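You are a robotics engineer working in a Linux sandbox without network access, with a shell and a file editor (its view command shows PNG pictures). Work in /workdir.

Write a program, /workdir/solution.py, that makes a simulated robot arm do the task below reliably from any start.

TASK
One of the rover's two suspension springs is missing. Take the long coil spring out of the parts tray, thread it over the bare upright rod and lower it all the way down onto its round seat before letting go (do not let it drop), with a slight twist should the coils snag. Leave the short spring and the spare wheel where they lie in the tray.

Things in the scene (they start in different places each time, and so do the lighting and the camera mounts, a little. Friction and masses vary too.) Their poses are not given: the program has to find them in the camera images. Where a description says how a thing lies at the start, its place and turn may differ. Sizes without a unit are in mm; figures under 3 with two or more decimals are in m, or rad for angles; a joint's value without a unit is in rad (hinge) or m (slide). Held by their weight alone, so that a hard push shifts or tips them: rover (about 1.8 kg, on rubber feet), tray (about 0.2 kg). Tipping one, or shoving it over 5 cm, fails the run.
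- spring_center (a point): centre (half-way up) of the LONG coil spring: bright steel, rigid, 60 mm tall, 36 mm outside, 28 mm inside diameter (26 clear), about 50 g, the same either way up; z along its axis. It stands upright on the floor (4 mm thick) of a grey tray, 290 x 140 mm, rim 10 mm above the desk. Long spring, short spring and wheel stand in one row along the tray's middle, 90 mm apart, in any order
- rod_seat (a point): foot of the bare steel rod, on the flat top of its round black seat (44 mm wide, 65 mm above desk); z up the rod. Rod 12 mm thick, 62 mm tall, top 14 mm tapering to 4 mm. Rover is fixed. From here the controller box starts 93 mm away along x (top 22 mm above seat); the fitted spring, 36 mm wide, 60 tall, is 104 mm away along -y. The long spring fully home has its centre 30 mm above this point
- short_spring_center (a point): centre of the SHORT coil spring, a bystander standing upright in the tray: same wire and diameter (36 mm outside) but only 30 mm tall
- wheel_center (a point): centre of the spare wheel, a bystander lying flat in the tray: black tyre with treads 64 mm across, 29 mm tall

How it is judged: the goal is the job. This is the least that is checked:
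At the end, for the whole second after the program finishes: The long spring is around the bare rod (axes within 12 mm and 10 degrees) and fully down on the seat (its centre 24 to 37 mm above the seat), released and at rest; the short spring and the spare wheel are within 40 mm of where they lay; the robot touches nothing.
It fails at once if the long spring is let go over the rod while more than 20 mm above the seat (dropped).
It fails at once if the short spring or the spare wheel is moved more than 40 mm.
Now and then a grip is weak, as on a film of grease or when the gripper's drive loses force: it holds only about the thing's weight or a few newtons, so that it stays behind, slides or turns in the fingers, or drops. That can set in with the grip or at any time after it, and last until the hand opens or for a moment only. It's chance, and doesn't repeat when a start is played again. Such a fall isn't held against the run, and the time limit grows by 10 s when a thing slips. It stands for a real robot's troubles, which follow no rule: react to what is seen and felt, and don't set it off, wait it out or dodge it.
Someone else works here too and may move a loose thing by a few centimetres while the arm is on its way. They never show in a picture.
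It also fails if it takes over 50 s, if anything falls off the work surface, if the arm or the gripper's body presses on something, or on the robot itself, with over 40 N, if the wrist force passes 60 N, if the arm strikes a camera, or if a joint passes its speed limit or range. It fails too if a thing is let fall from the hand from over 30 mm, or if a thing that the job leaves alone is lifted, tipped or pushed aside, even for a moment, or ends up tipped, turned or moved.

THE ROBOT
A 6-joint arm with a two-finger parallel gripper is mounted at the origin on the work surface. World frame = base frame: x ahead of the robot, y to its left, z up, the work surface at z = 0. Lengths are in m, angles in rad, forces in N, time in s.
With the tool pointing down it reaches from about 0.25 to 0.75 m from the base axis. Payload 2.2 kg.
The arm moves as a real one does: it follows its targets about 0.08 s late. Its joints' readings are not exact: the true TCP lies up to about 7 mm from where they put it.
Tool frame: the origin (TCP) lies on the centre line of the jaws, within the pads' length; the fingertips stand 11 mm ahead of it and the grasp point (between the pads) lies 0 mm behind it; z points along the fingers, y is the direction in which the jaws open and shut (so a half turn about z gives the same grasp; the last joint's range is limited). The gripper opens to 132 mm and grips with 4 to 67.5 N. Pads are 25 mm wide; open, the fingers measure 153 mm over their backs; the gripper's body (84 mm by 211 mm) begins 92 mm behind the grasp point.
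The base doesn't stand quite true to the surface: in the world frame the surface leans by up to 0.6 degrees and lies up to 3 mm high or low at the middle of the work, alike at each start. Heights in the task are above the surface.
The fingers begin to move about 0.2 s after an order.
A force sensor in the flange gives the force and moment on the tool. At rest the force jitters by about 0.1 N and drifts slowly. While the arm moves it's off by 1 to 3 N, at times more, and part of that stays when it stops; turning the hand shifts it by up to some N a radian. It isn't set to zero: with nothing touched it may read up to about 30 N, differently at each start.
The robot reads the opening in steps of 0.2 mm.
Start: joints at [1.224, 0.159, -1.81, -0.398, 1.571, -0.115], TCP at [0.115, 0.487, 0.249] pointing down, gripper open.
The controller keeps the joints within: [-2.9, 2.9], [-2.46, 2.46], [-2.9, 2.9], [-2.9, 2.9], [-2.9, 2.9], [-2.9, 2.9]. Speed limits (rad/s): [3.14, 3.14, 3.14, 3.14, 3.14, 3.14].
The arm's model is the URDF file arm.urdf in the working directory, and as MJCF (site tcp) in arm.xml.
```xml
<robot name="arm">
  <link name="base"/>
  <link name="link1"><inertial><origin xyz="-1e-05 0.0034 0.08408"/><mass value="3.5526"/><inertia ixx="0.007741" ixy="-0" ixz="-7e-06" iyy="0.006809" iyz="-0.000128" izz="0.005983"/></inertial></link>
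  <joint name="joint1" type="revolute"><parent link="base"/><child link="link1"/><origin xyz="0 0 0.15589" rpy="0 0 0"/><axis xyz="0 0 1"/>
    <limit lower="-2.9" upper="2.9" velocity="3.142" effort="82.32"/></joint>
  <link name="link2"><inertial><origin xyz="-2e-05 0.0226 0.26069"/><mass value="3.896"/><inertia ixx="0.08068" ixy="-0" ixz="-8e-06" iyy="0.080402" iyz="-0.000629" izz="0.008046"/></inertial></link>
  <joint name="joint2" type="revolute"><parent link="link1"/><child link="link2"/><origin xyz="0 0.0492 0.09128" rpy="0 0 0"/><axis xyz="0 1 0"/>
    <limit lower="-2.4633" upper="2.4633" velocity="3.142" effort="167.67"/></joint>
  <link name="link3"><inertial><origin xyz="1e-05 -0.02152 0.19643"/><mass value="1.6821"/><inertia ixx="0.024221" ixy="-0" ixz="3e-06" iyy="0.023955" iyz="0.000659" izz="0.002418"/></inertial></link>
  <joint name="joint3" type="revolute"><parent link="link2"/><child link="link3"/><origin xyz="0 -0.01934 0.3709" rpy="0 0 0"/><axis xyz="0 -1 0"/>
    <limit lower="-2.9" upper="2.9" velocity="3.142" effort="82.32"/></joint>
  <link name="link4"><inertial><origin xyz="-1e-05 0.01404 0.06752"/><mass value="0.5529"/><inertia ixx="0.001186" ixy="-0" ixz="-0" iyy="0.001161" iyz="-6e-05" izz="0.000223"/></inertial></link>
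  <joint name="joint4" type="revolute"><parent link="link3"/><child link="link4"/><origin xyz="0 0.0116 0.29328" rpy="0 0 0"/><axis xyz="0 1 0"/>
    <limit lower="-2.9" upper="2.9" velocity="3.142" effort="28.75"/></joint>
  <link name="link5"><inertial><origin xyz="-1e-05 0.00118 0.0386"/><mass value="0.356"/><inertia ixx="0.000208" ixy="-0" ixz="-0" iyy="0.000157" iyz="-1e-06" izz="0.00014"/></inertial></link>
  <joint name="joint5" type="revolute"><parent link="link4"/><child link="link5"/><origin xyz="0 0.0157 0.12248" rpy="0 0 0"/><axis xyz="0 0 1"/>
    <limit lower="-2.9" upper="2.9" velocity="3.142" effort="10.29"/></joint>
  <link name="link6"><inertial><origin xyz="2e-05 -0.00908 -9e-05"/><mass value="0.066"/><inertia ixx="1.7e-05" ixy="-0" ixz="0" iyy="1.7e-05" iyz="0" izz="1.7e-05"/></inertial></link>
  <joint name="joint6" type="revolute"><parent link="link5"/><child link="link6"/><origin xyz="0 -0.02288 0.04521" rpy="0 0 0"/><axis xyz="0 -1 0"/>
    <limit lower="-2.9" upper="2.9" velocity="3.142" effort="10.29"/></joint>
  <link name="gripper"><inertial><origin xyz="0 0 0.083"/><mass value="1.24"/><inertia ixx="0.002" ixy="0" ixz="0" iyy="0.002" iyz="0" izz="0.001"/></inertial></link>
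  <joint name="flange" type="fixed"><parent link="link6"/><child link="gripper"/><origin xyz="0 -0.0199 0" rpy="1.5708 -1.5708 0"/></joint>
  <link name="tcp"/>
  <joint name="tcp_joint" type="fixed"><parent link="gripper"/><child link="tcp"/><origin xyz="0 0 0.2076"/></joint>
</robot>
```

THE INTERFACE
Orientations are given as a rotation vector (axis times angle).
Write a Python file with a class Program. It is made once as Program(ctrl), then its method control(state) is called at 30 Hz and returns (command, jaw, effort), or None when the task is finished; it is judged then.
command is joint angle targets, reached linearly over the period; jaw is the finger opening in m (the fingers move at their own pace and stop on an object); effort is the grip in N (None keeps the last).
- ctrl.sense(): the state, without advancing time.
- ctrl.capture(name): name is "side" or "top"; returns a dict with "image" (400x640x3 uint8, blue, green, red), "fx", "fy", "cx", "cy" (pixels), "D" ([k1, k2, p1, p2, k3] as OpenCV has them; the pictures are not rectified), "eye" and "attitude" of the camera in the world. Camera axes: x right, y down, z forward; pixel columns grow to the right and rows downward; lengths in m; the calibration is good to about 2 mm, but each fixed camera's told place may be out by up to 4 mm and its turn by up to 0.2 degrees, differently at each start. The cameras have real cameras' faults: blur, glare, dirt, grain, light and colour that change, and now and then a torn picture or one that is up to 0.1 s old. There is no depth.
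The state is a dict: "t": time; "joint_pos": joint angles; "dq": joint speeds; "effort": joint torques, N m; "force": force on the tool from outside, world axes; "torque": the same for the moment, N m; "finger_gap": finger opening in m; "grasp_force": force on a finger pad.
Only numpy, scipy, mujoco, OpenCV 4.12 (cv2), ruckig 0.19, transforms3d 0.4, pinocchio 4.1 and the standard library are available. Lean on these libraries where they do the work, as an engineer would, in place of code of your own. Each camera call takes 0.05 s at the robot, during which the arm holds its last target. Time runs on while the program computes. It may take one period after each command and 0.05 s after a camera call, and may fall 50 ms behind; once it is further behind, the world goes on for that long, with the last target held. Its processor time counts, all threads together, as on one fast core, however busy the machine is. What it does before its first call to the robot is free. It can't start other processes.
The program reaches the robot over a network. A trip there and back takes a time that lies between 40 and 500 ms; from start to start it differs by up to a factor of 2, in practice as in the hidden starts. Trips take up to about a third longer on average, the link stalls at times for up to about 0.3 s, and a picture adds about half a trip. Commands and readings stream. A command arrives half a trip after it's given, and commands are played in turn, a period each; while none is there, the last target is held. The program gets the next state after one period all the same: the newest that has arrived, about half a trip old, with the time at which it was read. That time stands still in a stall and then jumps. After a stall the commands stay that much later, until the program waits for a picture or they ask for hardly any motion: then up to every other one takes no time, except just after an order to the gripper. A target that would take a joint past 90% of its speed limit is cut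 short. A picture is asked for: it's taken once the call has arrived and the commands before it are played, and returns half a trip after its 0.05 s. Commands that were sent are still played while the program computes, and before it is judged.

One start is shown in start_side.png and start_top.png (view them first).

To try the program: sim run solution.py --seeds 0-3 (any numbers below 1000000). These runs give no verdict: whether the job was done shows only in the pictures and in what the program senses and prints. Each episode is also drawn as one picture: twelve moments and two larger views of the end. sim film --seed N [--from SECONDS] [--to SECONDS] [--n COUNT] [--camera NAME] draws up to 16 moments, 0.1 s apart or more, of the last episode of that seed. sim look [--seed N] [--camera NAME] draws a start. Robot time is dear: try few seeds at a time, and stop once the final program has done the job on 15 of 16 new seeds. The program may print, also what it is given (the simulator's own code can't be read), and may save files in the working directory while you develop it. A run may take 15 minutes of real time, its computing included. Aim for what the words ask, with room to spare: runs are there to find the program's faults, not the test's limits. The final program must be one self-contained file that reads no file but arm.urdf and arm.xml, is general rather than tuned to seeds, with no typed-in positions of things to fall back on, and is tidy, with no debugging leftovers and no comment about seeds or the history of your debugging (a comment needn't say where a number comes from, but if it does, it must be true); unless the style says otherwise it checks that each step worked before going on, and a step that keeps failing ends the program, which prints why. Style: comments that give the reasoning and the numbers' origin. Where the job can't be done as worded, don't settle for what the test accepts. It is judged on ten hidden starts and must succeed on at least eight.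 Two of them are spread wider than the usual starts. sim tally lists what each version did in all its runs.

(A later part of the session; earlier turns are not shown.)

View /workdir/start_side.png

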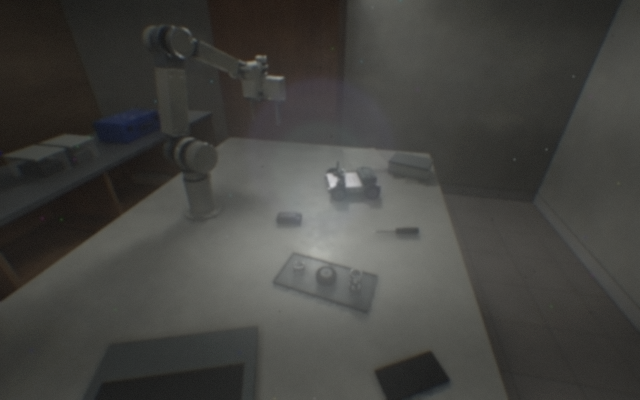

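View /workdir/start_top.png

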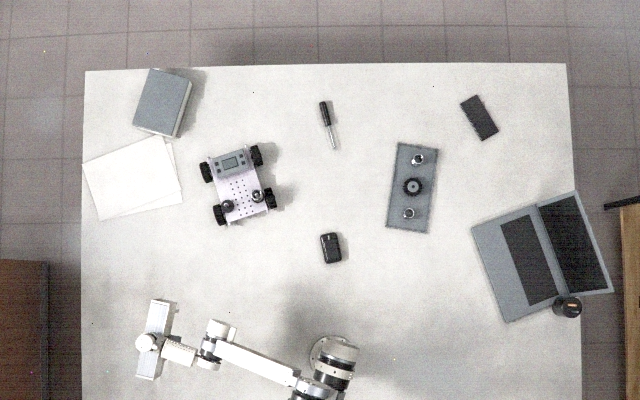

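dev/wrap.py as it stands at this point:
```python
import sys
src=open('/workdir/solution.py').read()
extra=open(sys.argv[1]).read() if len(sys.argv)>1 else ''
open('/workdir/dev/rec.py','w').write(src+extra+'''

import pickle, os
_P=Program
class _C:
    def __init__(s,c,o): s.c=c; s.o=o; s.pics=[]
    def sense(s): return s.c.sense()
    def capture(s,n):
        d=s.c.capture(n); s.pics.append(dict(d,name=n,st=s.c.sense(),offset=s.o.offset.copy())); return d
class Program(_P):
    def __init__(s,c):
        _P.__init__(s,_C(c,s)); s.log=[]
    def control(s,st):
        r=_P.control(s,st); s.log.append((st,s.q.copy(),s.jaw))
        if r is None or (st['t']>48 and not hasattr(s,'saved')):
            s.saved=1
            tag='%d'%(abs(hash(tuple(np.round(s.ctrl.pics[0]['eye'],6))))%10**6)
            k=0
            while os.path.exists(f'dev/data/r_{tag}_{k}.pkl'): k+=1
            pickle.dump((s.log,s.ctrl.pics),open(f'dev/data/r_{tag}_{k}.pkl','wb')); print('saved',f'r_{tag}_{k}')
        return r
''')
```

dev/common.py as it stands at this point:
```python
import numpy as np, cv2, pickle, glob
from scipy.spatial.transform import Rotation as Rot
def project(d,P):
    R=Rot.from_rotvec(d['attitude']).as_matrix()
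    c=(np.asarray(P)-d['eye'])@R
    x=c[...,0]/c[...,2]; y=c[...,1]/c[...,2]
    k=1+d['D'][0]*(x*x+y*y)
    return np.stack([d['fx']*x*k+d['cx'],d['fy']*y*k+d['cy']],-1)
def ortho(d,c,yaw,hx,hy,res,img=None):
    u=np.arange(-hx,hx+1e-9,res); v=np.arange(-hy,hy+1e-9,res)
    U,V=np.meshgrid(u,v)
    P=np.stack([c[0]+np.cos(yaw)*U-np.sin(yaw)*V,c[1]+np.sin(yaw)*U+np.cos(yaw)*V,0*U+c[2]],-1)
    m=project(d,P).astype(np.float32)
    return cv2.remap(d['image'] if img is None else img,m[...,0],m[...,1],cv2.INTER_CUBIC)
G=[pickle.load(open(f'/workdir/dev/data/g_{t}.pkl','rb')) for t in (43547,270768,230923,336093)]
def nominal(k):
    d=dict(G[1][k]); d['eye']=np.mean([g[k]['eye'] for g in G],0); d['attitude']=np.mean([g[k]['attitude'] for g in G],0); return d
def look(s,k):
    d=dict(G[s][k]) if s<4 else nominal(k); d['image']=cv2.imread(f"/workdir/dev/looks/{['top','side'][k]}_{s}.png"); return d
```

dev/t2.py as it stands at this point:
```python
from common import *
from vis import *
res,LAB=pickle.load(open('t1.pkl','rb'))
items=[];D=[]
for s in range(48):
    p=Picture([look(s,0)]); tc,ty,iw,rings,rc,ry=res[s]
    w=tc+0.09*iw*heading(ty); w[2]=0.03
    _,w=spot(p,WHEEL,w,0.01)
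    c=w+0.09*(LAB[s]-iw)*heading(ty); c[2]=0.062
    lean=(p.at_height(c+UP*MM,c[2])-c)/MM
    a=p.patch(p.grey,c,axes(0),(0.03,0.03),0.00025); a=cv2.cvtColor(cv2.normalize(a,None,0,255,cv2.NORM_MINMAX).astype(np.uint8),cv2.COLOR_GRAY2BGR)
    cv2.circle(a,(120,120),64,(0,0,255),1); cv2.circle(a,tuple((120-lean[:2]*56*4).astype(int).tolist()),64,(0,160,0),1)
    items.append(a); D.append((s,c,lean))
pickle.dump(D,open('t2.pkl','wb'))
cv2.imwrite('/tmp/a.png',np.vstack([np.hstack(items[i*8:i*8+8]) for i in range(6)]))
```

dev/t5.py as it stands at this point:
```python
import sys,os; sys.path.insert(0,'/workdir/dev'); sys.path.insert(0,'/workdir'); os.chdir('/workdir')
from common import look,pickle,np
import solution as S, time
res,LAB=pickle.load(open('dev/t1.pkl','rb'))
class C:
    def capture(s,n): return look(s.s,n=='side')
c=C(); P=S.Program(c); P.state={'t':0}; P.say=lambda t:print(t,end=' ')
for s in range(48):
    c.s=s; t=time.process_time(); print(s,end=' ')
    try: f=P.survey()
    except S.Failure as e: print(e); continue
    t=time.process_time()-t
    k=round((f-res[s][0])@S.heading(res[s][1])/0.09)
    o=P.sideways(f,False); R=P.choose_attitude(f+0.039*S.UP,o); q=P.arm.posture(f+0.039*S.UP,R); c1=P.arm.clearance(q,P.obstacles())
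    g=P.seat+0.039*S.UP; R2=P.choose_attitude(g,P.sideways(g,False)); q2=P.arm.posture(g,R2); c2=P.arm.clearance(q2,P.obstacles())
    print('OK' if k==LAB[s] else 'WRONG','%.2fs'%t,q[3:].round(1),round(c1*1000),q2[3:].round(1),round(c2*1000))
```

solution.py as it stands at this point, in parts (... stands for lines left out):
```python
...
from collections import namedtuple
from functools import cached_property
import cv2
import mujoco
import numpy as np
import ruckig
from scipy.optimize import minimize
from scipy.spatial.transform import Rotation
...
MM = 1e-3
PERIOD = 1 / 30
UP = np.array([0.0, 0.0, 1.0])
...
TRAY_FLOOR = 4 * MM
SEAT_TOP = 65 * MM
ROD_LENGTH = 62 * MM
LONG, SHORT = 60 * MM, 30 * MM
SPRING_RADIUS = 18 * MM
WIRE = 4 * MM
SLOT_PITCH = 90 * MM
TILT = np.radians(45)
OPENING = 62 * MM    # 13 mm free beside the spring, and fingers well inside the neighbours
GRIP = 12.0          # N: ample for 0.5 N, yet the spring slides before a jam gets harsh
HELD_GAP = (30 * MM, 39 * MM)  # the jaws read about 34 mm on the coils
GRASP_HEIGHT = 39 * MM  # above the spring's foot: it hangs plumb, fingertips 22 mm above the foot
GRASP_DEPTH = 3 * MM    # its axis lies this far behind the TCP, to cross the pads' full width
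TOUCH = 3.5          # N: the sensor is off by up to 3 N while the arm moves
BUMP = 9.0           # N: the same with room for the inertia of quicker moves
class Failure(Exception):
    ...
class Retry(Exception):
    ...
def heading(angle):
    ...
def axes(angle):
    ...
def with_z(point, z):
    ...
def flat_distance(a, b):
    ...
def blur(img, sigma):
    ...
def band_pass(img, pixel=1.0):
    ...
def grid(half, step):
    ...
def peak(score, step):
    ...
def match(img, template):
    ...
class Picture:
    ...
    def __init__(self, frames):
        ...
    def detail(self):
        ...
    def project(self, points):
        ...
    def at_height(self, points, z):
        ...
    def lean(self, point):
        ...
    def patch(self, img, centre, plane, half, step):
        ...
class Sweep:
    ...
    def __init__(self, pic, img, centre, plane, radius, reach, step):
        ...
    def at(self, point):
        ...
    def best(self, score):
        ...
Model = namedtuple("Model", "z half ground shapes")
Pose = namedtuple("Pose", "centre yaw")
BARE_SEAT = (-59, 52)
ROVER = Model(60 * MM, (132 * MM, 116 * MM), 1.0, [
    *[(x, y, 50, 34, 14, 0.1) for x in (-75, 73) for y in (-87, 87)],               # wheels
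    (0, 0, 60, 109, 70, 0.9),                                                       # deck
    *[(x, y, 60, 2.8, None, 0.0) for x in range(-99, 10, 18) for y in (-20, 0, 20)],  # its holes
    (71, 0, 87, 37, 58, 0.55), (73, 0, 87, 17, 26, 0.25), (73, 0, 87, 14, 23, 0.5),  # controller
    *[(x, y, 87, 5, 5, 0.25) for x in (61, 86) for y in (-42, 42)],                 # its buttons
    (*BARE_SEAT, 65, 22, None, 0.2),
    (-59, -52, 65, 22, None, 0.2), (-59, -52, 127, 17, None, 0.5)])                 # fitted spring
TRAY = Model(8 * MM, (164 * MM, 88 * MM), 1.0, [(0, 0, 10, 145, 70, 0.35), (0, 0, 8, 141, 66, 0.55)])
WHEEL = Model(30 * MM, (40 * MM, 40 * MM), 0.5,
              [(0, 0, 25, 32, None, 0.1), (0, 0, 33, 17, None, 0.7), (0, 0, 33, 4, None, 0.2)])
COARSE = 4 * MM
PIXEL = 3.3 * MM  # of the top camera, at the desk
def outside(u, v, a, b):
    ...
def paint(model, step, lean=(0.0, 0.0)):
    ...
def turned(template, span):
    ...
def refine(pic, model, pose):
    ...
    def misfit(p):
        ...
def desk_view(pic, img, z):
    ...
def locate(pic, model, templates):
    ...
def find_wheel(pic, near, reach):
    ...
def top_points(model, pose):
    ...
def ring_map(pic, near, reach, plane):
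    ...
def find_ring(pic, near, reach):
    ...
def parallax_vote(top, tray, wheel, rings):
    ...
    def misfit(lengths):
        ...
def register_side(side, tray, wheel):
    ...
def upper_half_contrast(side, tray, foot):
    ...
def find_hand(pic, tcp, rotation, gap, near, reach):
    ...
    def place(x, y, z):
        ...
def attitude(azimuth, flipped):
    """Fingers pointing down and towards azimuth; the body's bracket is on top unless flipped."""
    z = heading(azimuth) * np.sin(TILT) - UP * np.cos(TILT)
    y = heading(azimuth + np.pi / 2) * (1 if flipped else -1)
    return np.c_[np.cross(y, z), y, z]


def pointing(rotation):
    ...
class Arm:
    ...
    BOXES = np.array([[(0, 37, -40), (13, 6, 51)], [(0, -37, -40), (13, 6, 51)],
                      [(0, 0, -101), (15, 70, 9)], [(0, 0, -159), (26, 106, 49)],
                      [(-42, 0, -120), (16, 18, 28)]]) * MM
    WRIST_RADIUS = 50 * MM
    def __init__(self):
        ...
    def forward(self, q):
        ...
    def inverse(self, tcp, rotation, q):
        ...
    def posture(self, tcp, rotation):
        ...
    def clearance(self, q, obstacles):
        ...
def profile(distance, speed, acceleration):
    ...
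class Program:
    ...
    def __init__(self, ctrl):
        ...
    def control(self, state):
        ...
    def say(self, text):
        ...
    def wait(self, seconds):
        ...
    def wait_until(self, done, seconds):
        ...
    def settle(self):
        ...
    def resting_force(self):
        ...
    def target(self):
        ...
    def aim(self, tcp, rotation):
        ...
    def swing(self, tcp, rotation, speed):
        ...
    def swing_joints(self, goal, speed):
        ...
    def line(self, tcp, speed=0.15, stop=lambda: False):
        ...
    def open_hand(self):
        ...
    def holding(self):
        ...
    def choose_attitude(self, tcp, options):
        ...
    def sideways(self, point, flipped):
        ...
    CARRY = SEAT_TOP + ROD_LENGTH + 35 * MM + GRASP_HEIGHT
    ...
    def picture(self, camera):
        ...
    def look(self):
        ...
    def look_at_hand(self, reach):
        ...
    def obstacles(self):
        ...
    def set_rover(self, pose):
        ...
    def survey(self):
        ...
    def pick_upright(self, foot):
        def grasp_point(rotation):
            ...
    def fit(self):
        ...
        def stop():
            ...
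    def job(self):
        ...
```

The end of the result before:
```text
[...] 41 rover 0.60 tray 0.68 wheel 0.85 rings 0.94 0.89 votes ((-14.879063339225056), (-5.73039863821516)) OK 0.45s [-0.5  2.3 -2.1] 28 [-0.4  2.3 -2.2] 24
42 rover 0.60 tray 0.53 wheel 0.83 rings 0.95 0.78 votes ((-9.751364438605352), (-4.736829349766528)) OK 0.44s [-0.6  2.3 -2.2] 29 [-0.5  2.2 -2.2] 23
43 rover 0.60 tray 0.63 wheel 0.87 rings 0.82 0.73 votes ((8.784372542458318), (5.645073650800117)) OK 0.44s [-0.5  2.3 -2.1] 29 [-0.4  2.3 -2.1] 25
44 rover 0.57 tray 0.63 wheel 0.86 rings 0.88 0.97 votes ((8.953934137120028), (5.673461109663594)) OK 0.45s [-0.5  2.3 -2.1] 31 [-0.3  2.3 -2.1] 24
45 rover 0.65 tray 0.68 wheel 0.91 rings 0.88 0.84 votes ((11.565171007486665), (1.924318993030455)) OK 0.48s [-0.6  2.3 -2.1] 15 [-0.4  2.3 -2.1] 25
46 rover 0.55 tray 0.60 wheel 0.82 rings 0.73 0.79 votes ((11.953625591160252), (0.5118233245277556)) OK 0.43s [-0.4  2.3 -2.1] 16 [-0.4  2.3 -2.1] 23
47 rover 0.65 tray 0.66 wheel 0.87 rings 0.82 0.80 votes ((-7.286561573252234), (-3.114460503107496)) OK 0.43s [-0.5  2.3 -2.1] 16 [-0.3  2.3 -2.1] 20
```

```bash
cd /workdir; sed -i 's/(1 if flipped else -1)/(-1 if flipped else 1)/' solution.py; python dev/t5.py | sed 's/.*OK//' | awk '{print}' | head -48 | paste - - - ; python dev/wrap.py; sim run dev/rec.py --seeds 0-3
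```

```text
 0.51s [-0.5  2.3  1.1] 15 [-0.2  2.3  1.1] 24	 0.51s [-0.8  0.8 -1.3] 30 [-0.8  0.8 -1.2] 23	 0.46s [-0.3  2.3  1.1] 19 [-0.4  2.3  1. ] 23
 0.44s [-0.9  0.8 -1.2] 14 [-0.6  0.8 -1.3] 24	 0.52s [-0.5  2.3  1. ] 15 [-0.4  2.3  1.1] 23	 0.46s [-0.5  0.8 -1.3] 16 [-0.6  0.8 -1.3] 23
 0.47s [-0.5  2.3  1.1] 15 [-0.5  2.2  0.9] 24	 0.47s [-0.8  0.8 -1.3] 15 [-0.6  0.8 -1.3] 25	 0.49s [-0.6  2.3  1. ] 17 [-0.5  2.3  1. ] 23
 0.47s [ 0.   0.9 -1. ] 14 [-0.7  0.8 -1.3] 24	 0.55s [-0.6  2.3  1. ] 17 [-0.4  2.3  1. ] 20	 0.44s [-0.5  2.3  1. ] 28 [-0.5  2.3  0.9] 24
 0.45s [-1.5  0.8 -1.6] 15 [-0.5  0.8 -1.3] 24	 0.45s [-0.8  0.8 -1.3] 27 [-0.7  0.8 -1.3] 24	 0.47s [-0.8  0.8 -1.3] 30 [-0.6  0.8 -1.3] 23
 0.49s [-0.6  2.3  1. ] 17 [-0.4  2.3  1. ] 23	 0.48s [-0.6  0.8 -1.3] 28 [-0.4  0.8 -1.3] 23	 0.45s [-0.6  2.3  1. ] 28 [-0.5  2.3  1. ] 24
 0.47s [-0.5  0.8 -1.3] 15 [-0.3  0.8 -1.3] 25	 0.45s [-0.5  0.8 -1.3] 27 [-0.4  0.8 -1.3] 23	 0.46s [-0.9  0.8 -1.3] 34 [-0.7  0.8 -1.3] 23
 0.45s [-0.4  2.3  1.1] 36 [-0.4  2.3  1. ] 23	 0.45s [-0.6  0.8 -1.3] 35 [-0.8  0.8 -1.2] 24	 0.48s [-0.3  2.3  1.1] 21 [-0.4  2.3  1. ] 22
 0.52s [-0.7  0.8 -1.3] 15 [-0.6  0.8 -1.3] 24	 0.53s [-0.6  2.3  1. ] 13 [-0.4  2.3  1. ] 24	 0.51s [-0.3  2.3  1.1] 15 [-0.5  2.2  0.9] 23
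 0.43s [-0.5  0.8 -1.3] 27 [-0.5  0.8 -1.3] 24	 0.47s [-0.6  2.3  1. ] 15 [-0.2  2.3  1.1] 24	 0.49s [-0.6  2.3  1. ] 29 [-0.5  2.2  0.9] 24
 0.46s [-0.6  2.3  1. ] 37 [-0.4  2.3  1. ] 21	 0.50s [-0.8  0.8 -1.3] 27 [-0.5  0.8 -1.3] 23	 0.50s [-0.8  0.8 -1.3] 17 [-0.3  0.8 -1.3] 23
 0.46s [-1.   0.8 -1.2] 18 [-0.3  0.8 -1.3] 24	 0.47s [-0.6  2.3  1. ] 15 [-0.5  2.2  0.9] 23	 0.47s [-1.   0.8 -1.2] 23 [-0.8  0.8 -1.2] 24
 0.49s [-0.6  2.3  1. ] 14 [-0.4  2.3  1.1] 24	 0.45s [-1.   0.8 -1.2] 13 [-0.7  0.8 -1.3] 24	 0.50s [-0.7  2.2  0.9] 13 [-0.4  2.3  1.1] 20
 0.47s [-0.8  0.8 -1.3] 28 [-0.5  0.8 -1.3] 24	 0.42s [-0.6  0.8 -1.3] 28 [-0.6  0.8 -1.3] 24	 0.44s [-0.5  2.3  1.1] 28 [-0.4  2.3  1. ] 24
 0.42s [-0.6  2.3  1. ] 29 [-0.5  2.2  0.9] 23	 0.41s [-0.5  2.3  1. ] 29 [-0.4  2.3  1. ] 25	 0.41s [-0.5  2.3  1.1] 31 [-0.3  2.3  1.1] 24
 0.45s [-0.6  2.3  1. ] 15 [-0.4  2.3  1. ] 25	 0.41s [-0.4  2.3  1.1] 16 [-0.4  2.3  1.1] 23	 0.41s [-0.5  2.3  1.1] 16 [-0.3  2.3  1.1] 20
seed 0: ran (25.99 s, 0.87 s of it while the program computed)
  peaks (forces smoothed over 0.04 s; joint_speed as a share of its limit): {'wrist_N': 7.63, 'joint_speed': 0.48}
  printed:
      0.0 s  rover 0.70 tray 0.76 wheel 0.89 rings 0.55 0.68
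      0.0 s  votes (np.float64(19.504295988570448), np.float64(2.9806116577761577))
      4.5 s  hand 2.06 [ 4.6  6.5 -0. ]
      4.5 s  ring 0.53 moved [-0.4 -0.1 60. ]
      7.3 s  hand 2.30 [ 4.4  6.  -0. ]
      7.3 s  ring 0.55 moved [ 0.4  0.4 60. ]
      8.6 s  gap 0.03402 11.983155116031412
      8.8 s  hand 2.30 [ 4.4  6.2 -0. ]
      8.8 s  held ring 0.35 [-4.1  2.1]
     12.4 s  hand 2.58 [ 5.1  6.5 -0. ]
     12.4 s  held ring 0.58 [-4.3  1.5]
     19.8 s  stopped [ -0.0220266   -0.20991962 -10.30760213] [-1.07679945 -0.3468931   4.24751661]
     21.2 s  hand 2.49 [ 4.8  6.9 -0. ]
     21.2 s  seated ring 0.72 [-0.6 -0.4 60. ] [-1.25451399e+00 -3.40223938e-03  7.81937534e+00]
     23.7 s  final ring 0.85 [-0.9 -0.6 60. ]
    saved r_43547_0
seed 1: ran (26.9 s, 0.38 s of it while the program computed)
  peaks (forces smoothed over 0.04 s; joint_speed as a share of its limit): {'wrist_N': 11.51, 'joint_speed': 0.48}
  printed:
      0.0 s  rover 0.66 tray 0.74 wheel 0.83 rings 0.93 0.94
      0.0 s  votes (np.float64(17.424122529594662), np.float64(5.683987245270701))
      4.8 s  hand 2.35 [-0.3 18.3  0. ]
      4.8 s  ring 0.91 moved [ 0.4 -0.6 60. ]
      8.0 s  hand 2.15 [-0.6 14.5  0. ]
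      8.0 s  ring 0.81 moved [-0.6  0.4 60. ]
      9.7 s  gap 0.034776 12.001699342235952
      9.9 s  hand 1.97 [-1.1 14.9  0. ]
      9.9 s  held ring 0.38 [-5.5  0.2]
     14.1 s  hand 2.86 [-4.  14.7  0. ]
     14.1 s  held ring 0.69 [-2.7  1.4]
     20.4 s  stopped [ 0.19476016 -0.04596952  0.12082479] [ 0.15111334 -0.46674539  4.26796136]
     21.8 s  hand 2.77 [-3.8 15.1  0. ]
     21.8 s  seated ring 0.75 [ 2.6  0.4 60. ] [-1.66094739 -0.89318663 12.6217174 ]
     24.6 s  final ring 0.78 [ 2.6  0.4 60. ]
    saved r_270768_0
seed 2: ran (21.95 s, 0.28 s of it while the program computed)
  peaks (forces smoothed over 0.04 s; joint_speed as a share of its limit): {'wrist_N': 6.17, 'joint_speed': 0.47}; upsets: ['rover was moved 19 mm at 15.7 s']
  printed:
      0.0 s  rover 0.68 tray 0.65 wheel 0.83 rings 0.90 0.90
      0.0 s  votes (np.float64(15.082631666518939), np.float64(2.9907669662589798))
      4.9 s  hand 2.48 [ 7.4  5.2 -0. ]
      4.9 s  ring 0.88 moved [-0.1 -0.4 60. ]
      8.0 s  hand 2.45 [ 6.3  5.4 -0. ]
      8.0 s  ring 0.94 moved [ 0.4  0.1 60. ]
      9.7 s  gap 0.034776 12.019994978545583
      9.9 s  hand 2.48 [ 8.1  6.1 -0. ]
      9.9 s  held ring 0.67 [-3.   1.5]
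     14.2 s  hand 2.47 [10.9  2.5 -0. ]
     14.2 s  held ring 0.32 [-1.6  2.1]
     17.6 s  stopped [-0.32015663  0.39515673 49.15102803] [-2.72316203  1.50085323  2.38012255]
     18.4 s  hand 2.81 [10.5  3.6 -0. ]
     18.4 s  seated ring 0.51 [ 4.4 -3.6 60. ] [-1.95458833  2.11536929 -0.55259454]
     18.4 s  stopped: stuck
    saved r_230923_0
seed 3: ran (27.81 s, 0.84 s of it while the program computed)
  peaks (forces smoothed over 0.04 s; joint_speed as a share of its limit): {'wrist_N': 9.49, 'joint_speed': 0.48}; upsets: ['rover was moved 25 mm at 3.1 s']
  printed:
      0.0 s  rover 0.61 tray 0.62 wheel 0.88 rings 0.71 0.80
      0.0 s  votes (np.float64(-16.46454434200857), np.float64(-3.8354124692440803))
      5.0 s  hand 2.75 [ 3.7  0.3 -0. ]
      5.0 s  ring 0.40 moved [-1.1  0.4 60. ]
      8.1 s  hand 2.44 [ 3.8 -0.7 -0. ]
      8.1 s  ring 0.35 moved [ 1.6 -1.4 60. ]
      9.8 s  gap 0.034965 12.568705297808265
     10.0 s  hand 2.44 [ 3.3 -0.1 -0. ]
     10.0 s  held ring 0.45 [-3.3  0.4]
     14.6 s  hand 2.98 [-1.5  0.9 -0. ]
     14.6 s  held ring 0.35 [-12.3  -3. ]
     21.1 s  stopped [0.38454237 0.21689981 0.09493669] [ 0.11810109 -0.37093213  3.84537956]
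     22.6 s  hand 2.87 [0.1 1.5 0. ]
     22.6 s  seated ring 0.48 [ 2.4 -0.6 60. ] [-0.33981725 -1.66328886 10.01484661]
     25.4 s  final ring 0.20 [ 3.9  9.1 60. ]
    saved r_336093_0
seed 0 drawn, picture: /workdir/pics/film_11_0.png
seed 1 drawn, picture: /workdir/pics/film_11_1.png
seed 2 drawn, picture: /workdir/pics/film_11_2.png
seed 3 drawn, picture: /workdir/pics/film_11_3.png
4 run
```

```bash
cd /workdir; cat > dev/ld.py <<'E'
import sys,os,pickle,glob; sys.path.insert(0,'/workdir'); os.chdir('/workdir')
import numpy as np, cv2, solution as S
from solution import MM,UP
A=S.Arm()
def load(name):
    log,pics=pickle.load(open(f'dev/data/{name}.pkl','rb'))
    out=[];cur=[]
    for d in pics+[None]:
        if cur and (d is None or d['name']!=cur[0]['name'] or len(cur)==3 or d['st']['t']-cur[-1]['st']['t']>0.75):
            p=S.Picture(cur); p.name=cur[0]['name']; p.st=cur[-1]['st']; p.prior=cur[0]['offset']; p.frames=cur; p.tcp,p.R=A.forward(p.st['joint_pos']); p.gap=p.st['finger_gap']; out.append(p); cur=[]
        cur.append(d)
    return log,out
def crop(p,c,plane,half=(0.07,0.06),step=0.0004):
    a=p.patch(p.bgr,c,plane,half,step); return cv2.normalize(a,None,0,255,cv2.NORM_MINMAX).astype(np.uint8)
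def sheet(rows,f='/tmp/a.png'):
    n=max(map(len,rows)); cv2.imwrite(f,np.vstack([np.hstack(r+[0*r[0]]*(n-len(r))) for r in rows]))
E
cat > dev/v3.py <<'E'
from ld import *
rows=[]
for n in sys.argv[1:]:
    log,P=load(n); row=[]
    for p in P[2:]:
        if p.name!='top': continue
        sc,off=S.find_hand(p,p.tcp,p.R,p.gap,p.prior,0.024)
        c=p.tcp+off; plane=np.array([S.pointing(p.R),p.R[:,1]]); c0=c-0.015*plane[0]
        a=crop(p,c0,plane,(0.065,0.065))
        def px(P): return tuple(np.round(plane@(p.at_height(P,c[2])-c0)/0.0004+162).astype(int).tolist())
        top=np.sign(p.R[2,0])
        for sd in (-1,1):
            q=[px(c+p.R@(top*12.5,sd*(p.gap*500+y),z)*MM) for y,z in ((0,-60),(0,11),(8.5,11),(12.5,-60))]
            cv2.polylines(a,[np.array(q)],False,(0,0,255))
        cv2.line(a,px(c+p.R@(top*26,-100,-110)*MM),px(c+p.R@(top*26,100,-110)*MM),(0,0,255))
        if p.gap<0.04: cv2.circle(a,px(c-0.003*plane[0]+0.021*UP),40,(0,200,0))
        cv2.putText(a,'%.1f'%p.st['t'],(5,15),0,0.5,(255,0,0))
        row.append(a)
    rows.append(row)
sheet(rows)
E
python dev/v3.py r_43547_0 r_270768_0 r_230923_0 r_336093_0
```

View /tmp/a.png

View /workdir/pics/film_11_3.png

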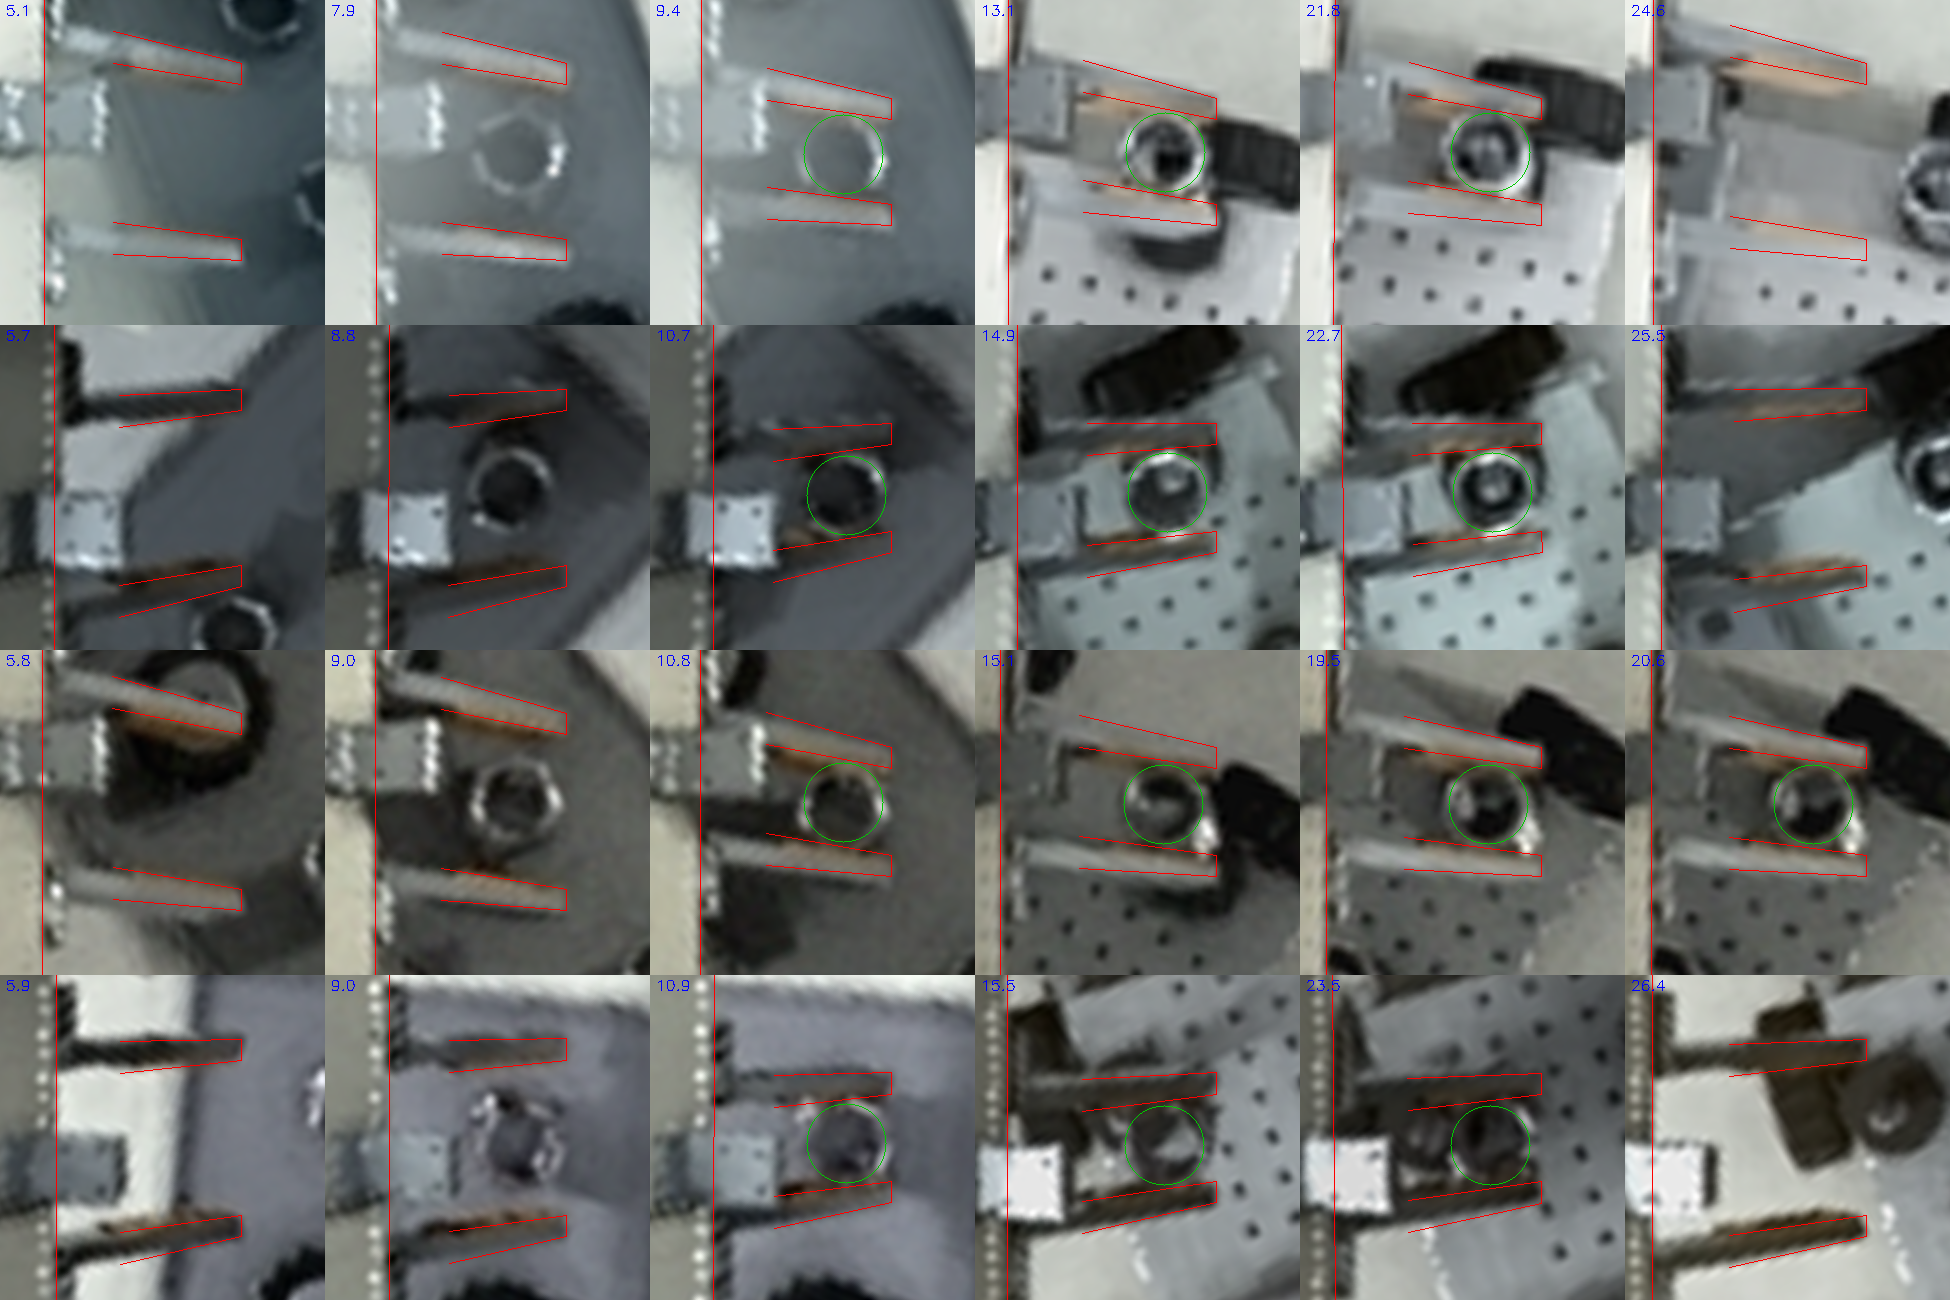

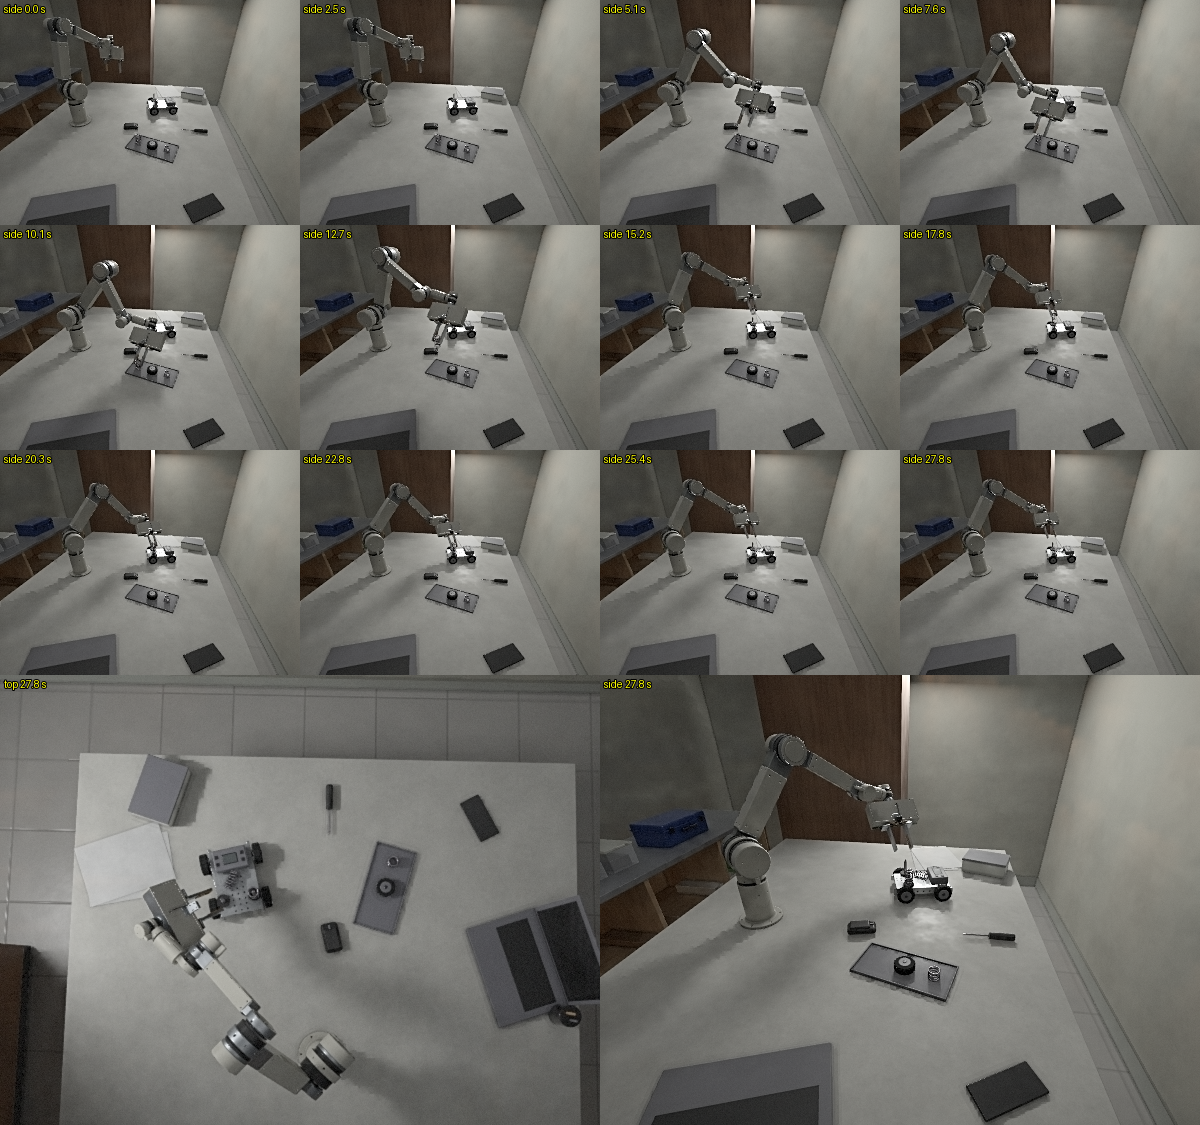

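```bash
cd /workdir; cat > dev/t6.py <<'E'
from ld import *
from common import look
res,LAB=pickle.load(open('dev/t1.pkl','rb'))
H=S.Model(0.06,(0.066,0.028),0.9,[(x,y,60,2.8,None,0.0) for x in range(-54,55,18) for y in (-20,0,20)])
E=[];acc=[];acc2={0:[],1:[]}
for s in range(48):
    p=S.Picture([look(s,0)]); _,r=S.refine(p,S.ROVER,S.Pose(res[s][4],res[s][5]))
    sc,h=S.refine(p,H,S.Pose(r.centre-0.045*S.heading(r.yaw),r.yaw))
    s1=r.centre+np.array([-59,52])*MM@S.axes(r.yaw); s2=h.centre+np.array([-14,52])*MM@S.axes(h.yaw)
    E.append(np.r_[(s1-s2)[:2]*1000,S.axes(r.yaw)@(s1-s2)*1000,np.degrees(r.yaw-h.yaw),sc])
    a=p.patch(p.grey,S.with_z(s2,0.065),S.axes(h.yaw),(0.035,0.035),0.0002); acc.append(a/a.mean())
    b=p.patch(p.grey,S.with_z(s2,0.065),S.axes(0),(0.035,0.035),0.0002); acc2[int(s2[1]>0)].append(b/b.mean())
E=np.array(E); print(E.mean(0).round(2),E.std(0).round(2),abs(E).max(0).round(2),E[:,-1].min())
row=[]
for x in (acc,acc2[0],acc2[1]):
    a=cv2.cvtColor(cv2.normalize(np.mean(x,0),None,0,255,cv2.NORM_MINMAX).astype(np.uint8),cv2.COLOR_GRAY2BGR); cv2.circle(a,(175,175),110,(0,0,255)); row.append(a)
log,P=load('r_336093_0'); p=P[-1]
row.append(crop(p,S.with_z(res[3][4],0.077)+[0.0,0.01,0],S.axes(0),(0.07,0.07),0.0004))
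sheet([row])
log,P=load('r_270768_0')
for st,q,j in log:
    if 15.5<st['t']<22: print(round(st['t'],2),st['force'].round(1),(A.forward(st['joint_pos'])[0]*1000).round(1),(A.forward(q)[0][2]*1000).round(1)) if int(st['t']*30)%3==0 else 0
E
python dev/t6.py
```

View /tmp/a.png

```text
[-0.02 -0.04 -0.03 -0.04 -0.07  0.86] [0.35 0.36 0.47 0.19 0.14 0.05] [1.1  0.95 1.14 0.48 0.36 0.93] 0.7363260388374329
15.53 [ 1.8 -6.3 -4.7] [472.5 125.  189.2] 186.0
15.53 [ 1.8 -6.3 -4.7] [472.5 125.  189.2] 186.0
15.53 [ 1.8 -6.3 -4.7] [472.5 125.  189.2] 186.0
15.63 [ 1.7 -6.9 -4.9] [472.7 124.7 186.1] 186.0
15.7 [ 1.7 -7.1 -4.5] [473.  124.4 186. ] 186.0
15.73 [ 1.9 -6.4 -4.3] [473.1 124.2 186. ] 186.0
15.83 [ 1.7 -6.5 -4.3] [473.2 123.9 186. ] 185.9
16.0 [ 1.5 -6.7 -4.4] [473.3 123.6 186.1] 182.1
16.03 [ 1.1 -6.6 -4.4] [473.3 123.6 186.1] 181.1
16.1 [ 1.3 -6.8 -4. ] [473.3 123.6 186. ] 179.1
16.13 [ 0.9 -6.7 -4.4] [473.5 123.7 185.9] 178.1
16.2 [ 1.1 -6.4 -3.7] [473.9 123.9 184.8] 176.2
16.31 [ 2.1 -6.1 -4.1] [473.5 123.7 181.2] 173.2
16.33 [ 2.2 -6.6 -3.8] [473.5 123.7 180.3] 172.2
16.5 [ 1.9 -6.8 -4.1] [473.4 123.6 175.2] 167.3
16.53 [ 1.7 -6.3 -4.2] [473.4 123.6 174.2] 166.3
16.62 [ 2.3 -6.3 -3.7] [473.4 123.6 171.7] 163.3
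16.73 [ 2.  -6.5 -3.7] [473.4 123.6 168.3] 160.4
16.83 [ 2.1 -6.5 -4.6] [473.4 123.6 165.4] 157.4
16.93 [ 2.3 -6.7 -3.9] [473.4 123.6 162.7] 154.5
17.03 [ 2.4 -6.9 -3.7] [473.4 123.6 159.4] 151.5
17.1 [ 1.9 -6.4 -4. ] [473.4 123.6 157.4] 149.5
17.13 [ 1.7 -6.3 -3.8] [473.4 123.6 156.5] 148.5
17.2 [ 2.1 -6.2 -4.4] [473.4 123.6 154.5] 146.6
17.23 [ 2.2 -6.6 -4. ] [473.4 123.6 153.5] 145.6
17.3 [ 2.  -6.7 -4.1] [473.4 123.6 151.6] 143.6
17.33 [ 1.8 -7.  -4.8] [473.4 123.6 150.6] 142.6
17.4 [ 2.1 -7.1 -4.2] [473.4 123.6 148.6] 140.7
17.43 [ 2.  -6.7 -4. ] [473.4 123.6 147.6] 139.7
17.5 [ 2.3 -6.6 -4.3] [473.4 123.6 145.6] 137.7
17.6 [ 2.1 -6.6 -3.7] [473.4 123.6 142.7] 134.7
17.63 [ 1.9 -6.6 -4.1] [473.4 123.6 141.7] 133.7
17.73 [ 2.3 -6.1 -4. ] [473.4 123.6 138.7] 130.8
17.83 [ 2.1 -6.  -3.8] [473.4 123.6 135.8] 127.8
17.9 [ 2.4 -6.3 -4. ] [473.3 123.6 133.9] 125.9
17.93 [ 2.  -5.8 -4. ] [473.4 123.6 133. ] 124.9
18.0 [ 1.9 -6.5 -3.7] [473.4 123.6 131.2] 122.9
18.12 [ 2.3 -7.  -3.7] [473.4 123.6 127.4] 119.1
18.2 [ 2.5 -6.9 -3.5] [473.4 123.6 125.2] 118.1
18.23 [ 1.9 -6.9 -3.6] [473.4 123.6 124.2] 118.0
18.33 [ 2.6 -6.9 -4. ] [473.4 123.6 121.5] 117.9
18.4 [ 2.6 -6.9 -4.1] [473.4 123.6 119.7] 117.4
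18.43 [ 1.8 -6.8 -4.2] [473.4 123.5 118.8] 117.1
18.5 [ 1.6 -6.7 -4. ] [473.2 123.5 117.8] 116.6
18.6 [ 1.7 -6.6 -4. ] [473.4 123.6 117.6] 115.8
18.63 [ 2.1 -6.5 -4. ] [473.5 123.6 117.6] 115.5
18.73 [ 2. -7. -4.] [473.5 123.6 117.1] 114.7
18.83 [ 1.7 -6.6 -3.9] [473.5 123.6 116.3] 113.9
18.9 [ 2.2 -7.1 -3.7] [473.4 123.6 115.7] 113.4
18.93 [ 2.1 -7.1 -3.6] [473.4 123.6 115.4] 113.1
19.0 [ 2.1 -7.  -4.1] [473.4 123.6 114.9] 112.6
19.03 [ 1.9 -7.3 -3.8] [473.4 123.5 114.6] 112.3
19.1 [ 2.2 -6.8 -4.1] [473.4 123.6 114.1] 111.8
19.12 [ 1.7 -7.4 -4.4] [473.4 123.6 113.9] 111.5
19.3 [ 2.1 -7.  -4.2] [473.4 123.6 112.5] 110.2
19.33 [ 2.1 -7.1 -3.8] [473.4 123.6 112.2] 109.9
19.4 [ 2.7 -7.1 -4.2] [473.4 123.6 111.7] 109.4
19.43 [ 2.3 -6.9 -4. ] [473.4 123.6 111.4] 109.2
19.52 [ 2.2 -7.4 -4.3] [473.4 123.6 110.7] 108.4
19.6 [ 2.2 -7.  -3.7] [473.4 123.5 110.1] 107.8
19.63 [ 2.  -7.  -4.1] [473.4 123.6 109.9] 107.6
19.71 [ 1.8 -7.2 -3.8] [473.4 123.6 109.3] 107.0
19.73 [ 1.7 -6.8 -4.1] [473.4 123.6 109.2] 106.8
19.81 [ 2.1 -7.4 -4. ] [473.4 123.6 108.5] 106.2
19.83 [ 2.1 -7.  -4.3] [473.4 123.6 108.3] 106.0
19.91 [ 2.1 -7.1 -4.2] [473.4 123.6 107.7] 105.5
19.93 [ 1.9 -7.1 -4. ] [473.4 123.6 107.5] 105.2
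20.0 [ 2.  -6.7 -4.1] [473.4 123.6 106.9] 104.7
20.03 [ 1.8 -7.  -4. ] [473.4 123.6 106.7] 104.4
20.1 [ 1.8 -6.8 -4.6] [473.4 123.6 106.2] 103.9
20.13 [ 1.8 -6.8 -3.9] [473.4 123.6 105.9] 103.6
20.2 [ 1.9 -6.5 -3.7] [473.4 123.6 105.4] 103.1
20.23 [ 2.1 -6.4 -3.7] [473.4 123.6 105.2] 102.8
20.43 [ 1.3 -6.9  0.6] [473.9 123.7 104.1] 101.9
20.51 [ 1.  -7.3  4.5] [474.3 123.9 104. ] 102.7
20.62 [ 0.  -7.7  7.5] [474.9 124.  104. ] 104.1
20.7 [ 0.2 -7.3  8. ] [475. 124. 104.] 104.1
20.73 [ 0.2 -7.5  8. ] [475. 124. 104.] 104.1
20.8 [ 0.3 -7.5  7.7] [475.  124.  103.9] 104.1
20.83 [ 0.1 -7.7  7.9] [475.  124.  103.9] 104.1
20.9 [ 0.3 -7.7  7.9] [475. 124. 104.] 104.1
20.93 [ 0.3 -7.5  7.8] [475.  124.  103.9] 104.1
21.01 [ 0.  -7.5  7.7] [475.  124.1 104. ] 104.1
21.11 [ 0.1 -7.7  7.8] [475. 124. 104.] 104.1
21.13 [ 0.2 -7.4  8. ] [475. 124. 104.] 104.1
21.2 [ 0.2 -7.3  8. ] [475.  124.  103.9] 104.1
21.23 [ 0.1 -7.5  7.7] [475.  124.  103.9] 104.1
21.3 [ 0.  -7.5  7.9] [475. 124. 104.] 104.1
21.33 [ 0.2 -7.4  8. ] [475. 124. 104.] 104.1
21.4 [ 0.3 -7.2  7.7] [475. 124. 104.] 104.1
21.43 [-0.1 -7.4  8. ] [475.  124.  103.9] 104.1
21.51 [ 0.2 -7.6  7.8] [475. 124. 104.] 104.1
21.53 [-0.1 -7.6  8. ] [475.  124.  103.9] 104.1
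21.6 [ 0.  -7.6  7.7] [475.  124.  103.9] 104.1
21.63 [ 0.4 -7.6  8.1] [475. 124. 104.] 104.1
21.71 [ 0.1 -7.5  7.9] [475.  124.  103.9] 104.1
21.73 [ 0.3 -7.7  8. ] [475. 124. 104.] 104.1
21.8 [ 0.1 -7.5  8. ] [475.  124.  103.9] 104.1
21.83 [ 0.1 -7.5  8.1] [475.  124.  103.9] 104.1
```

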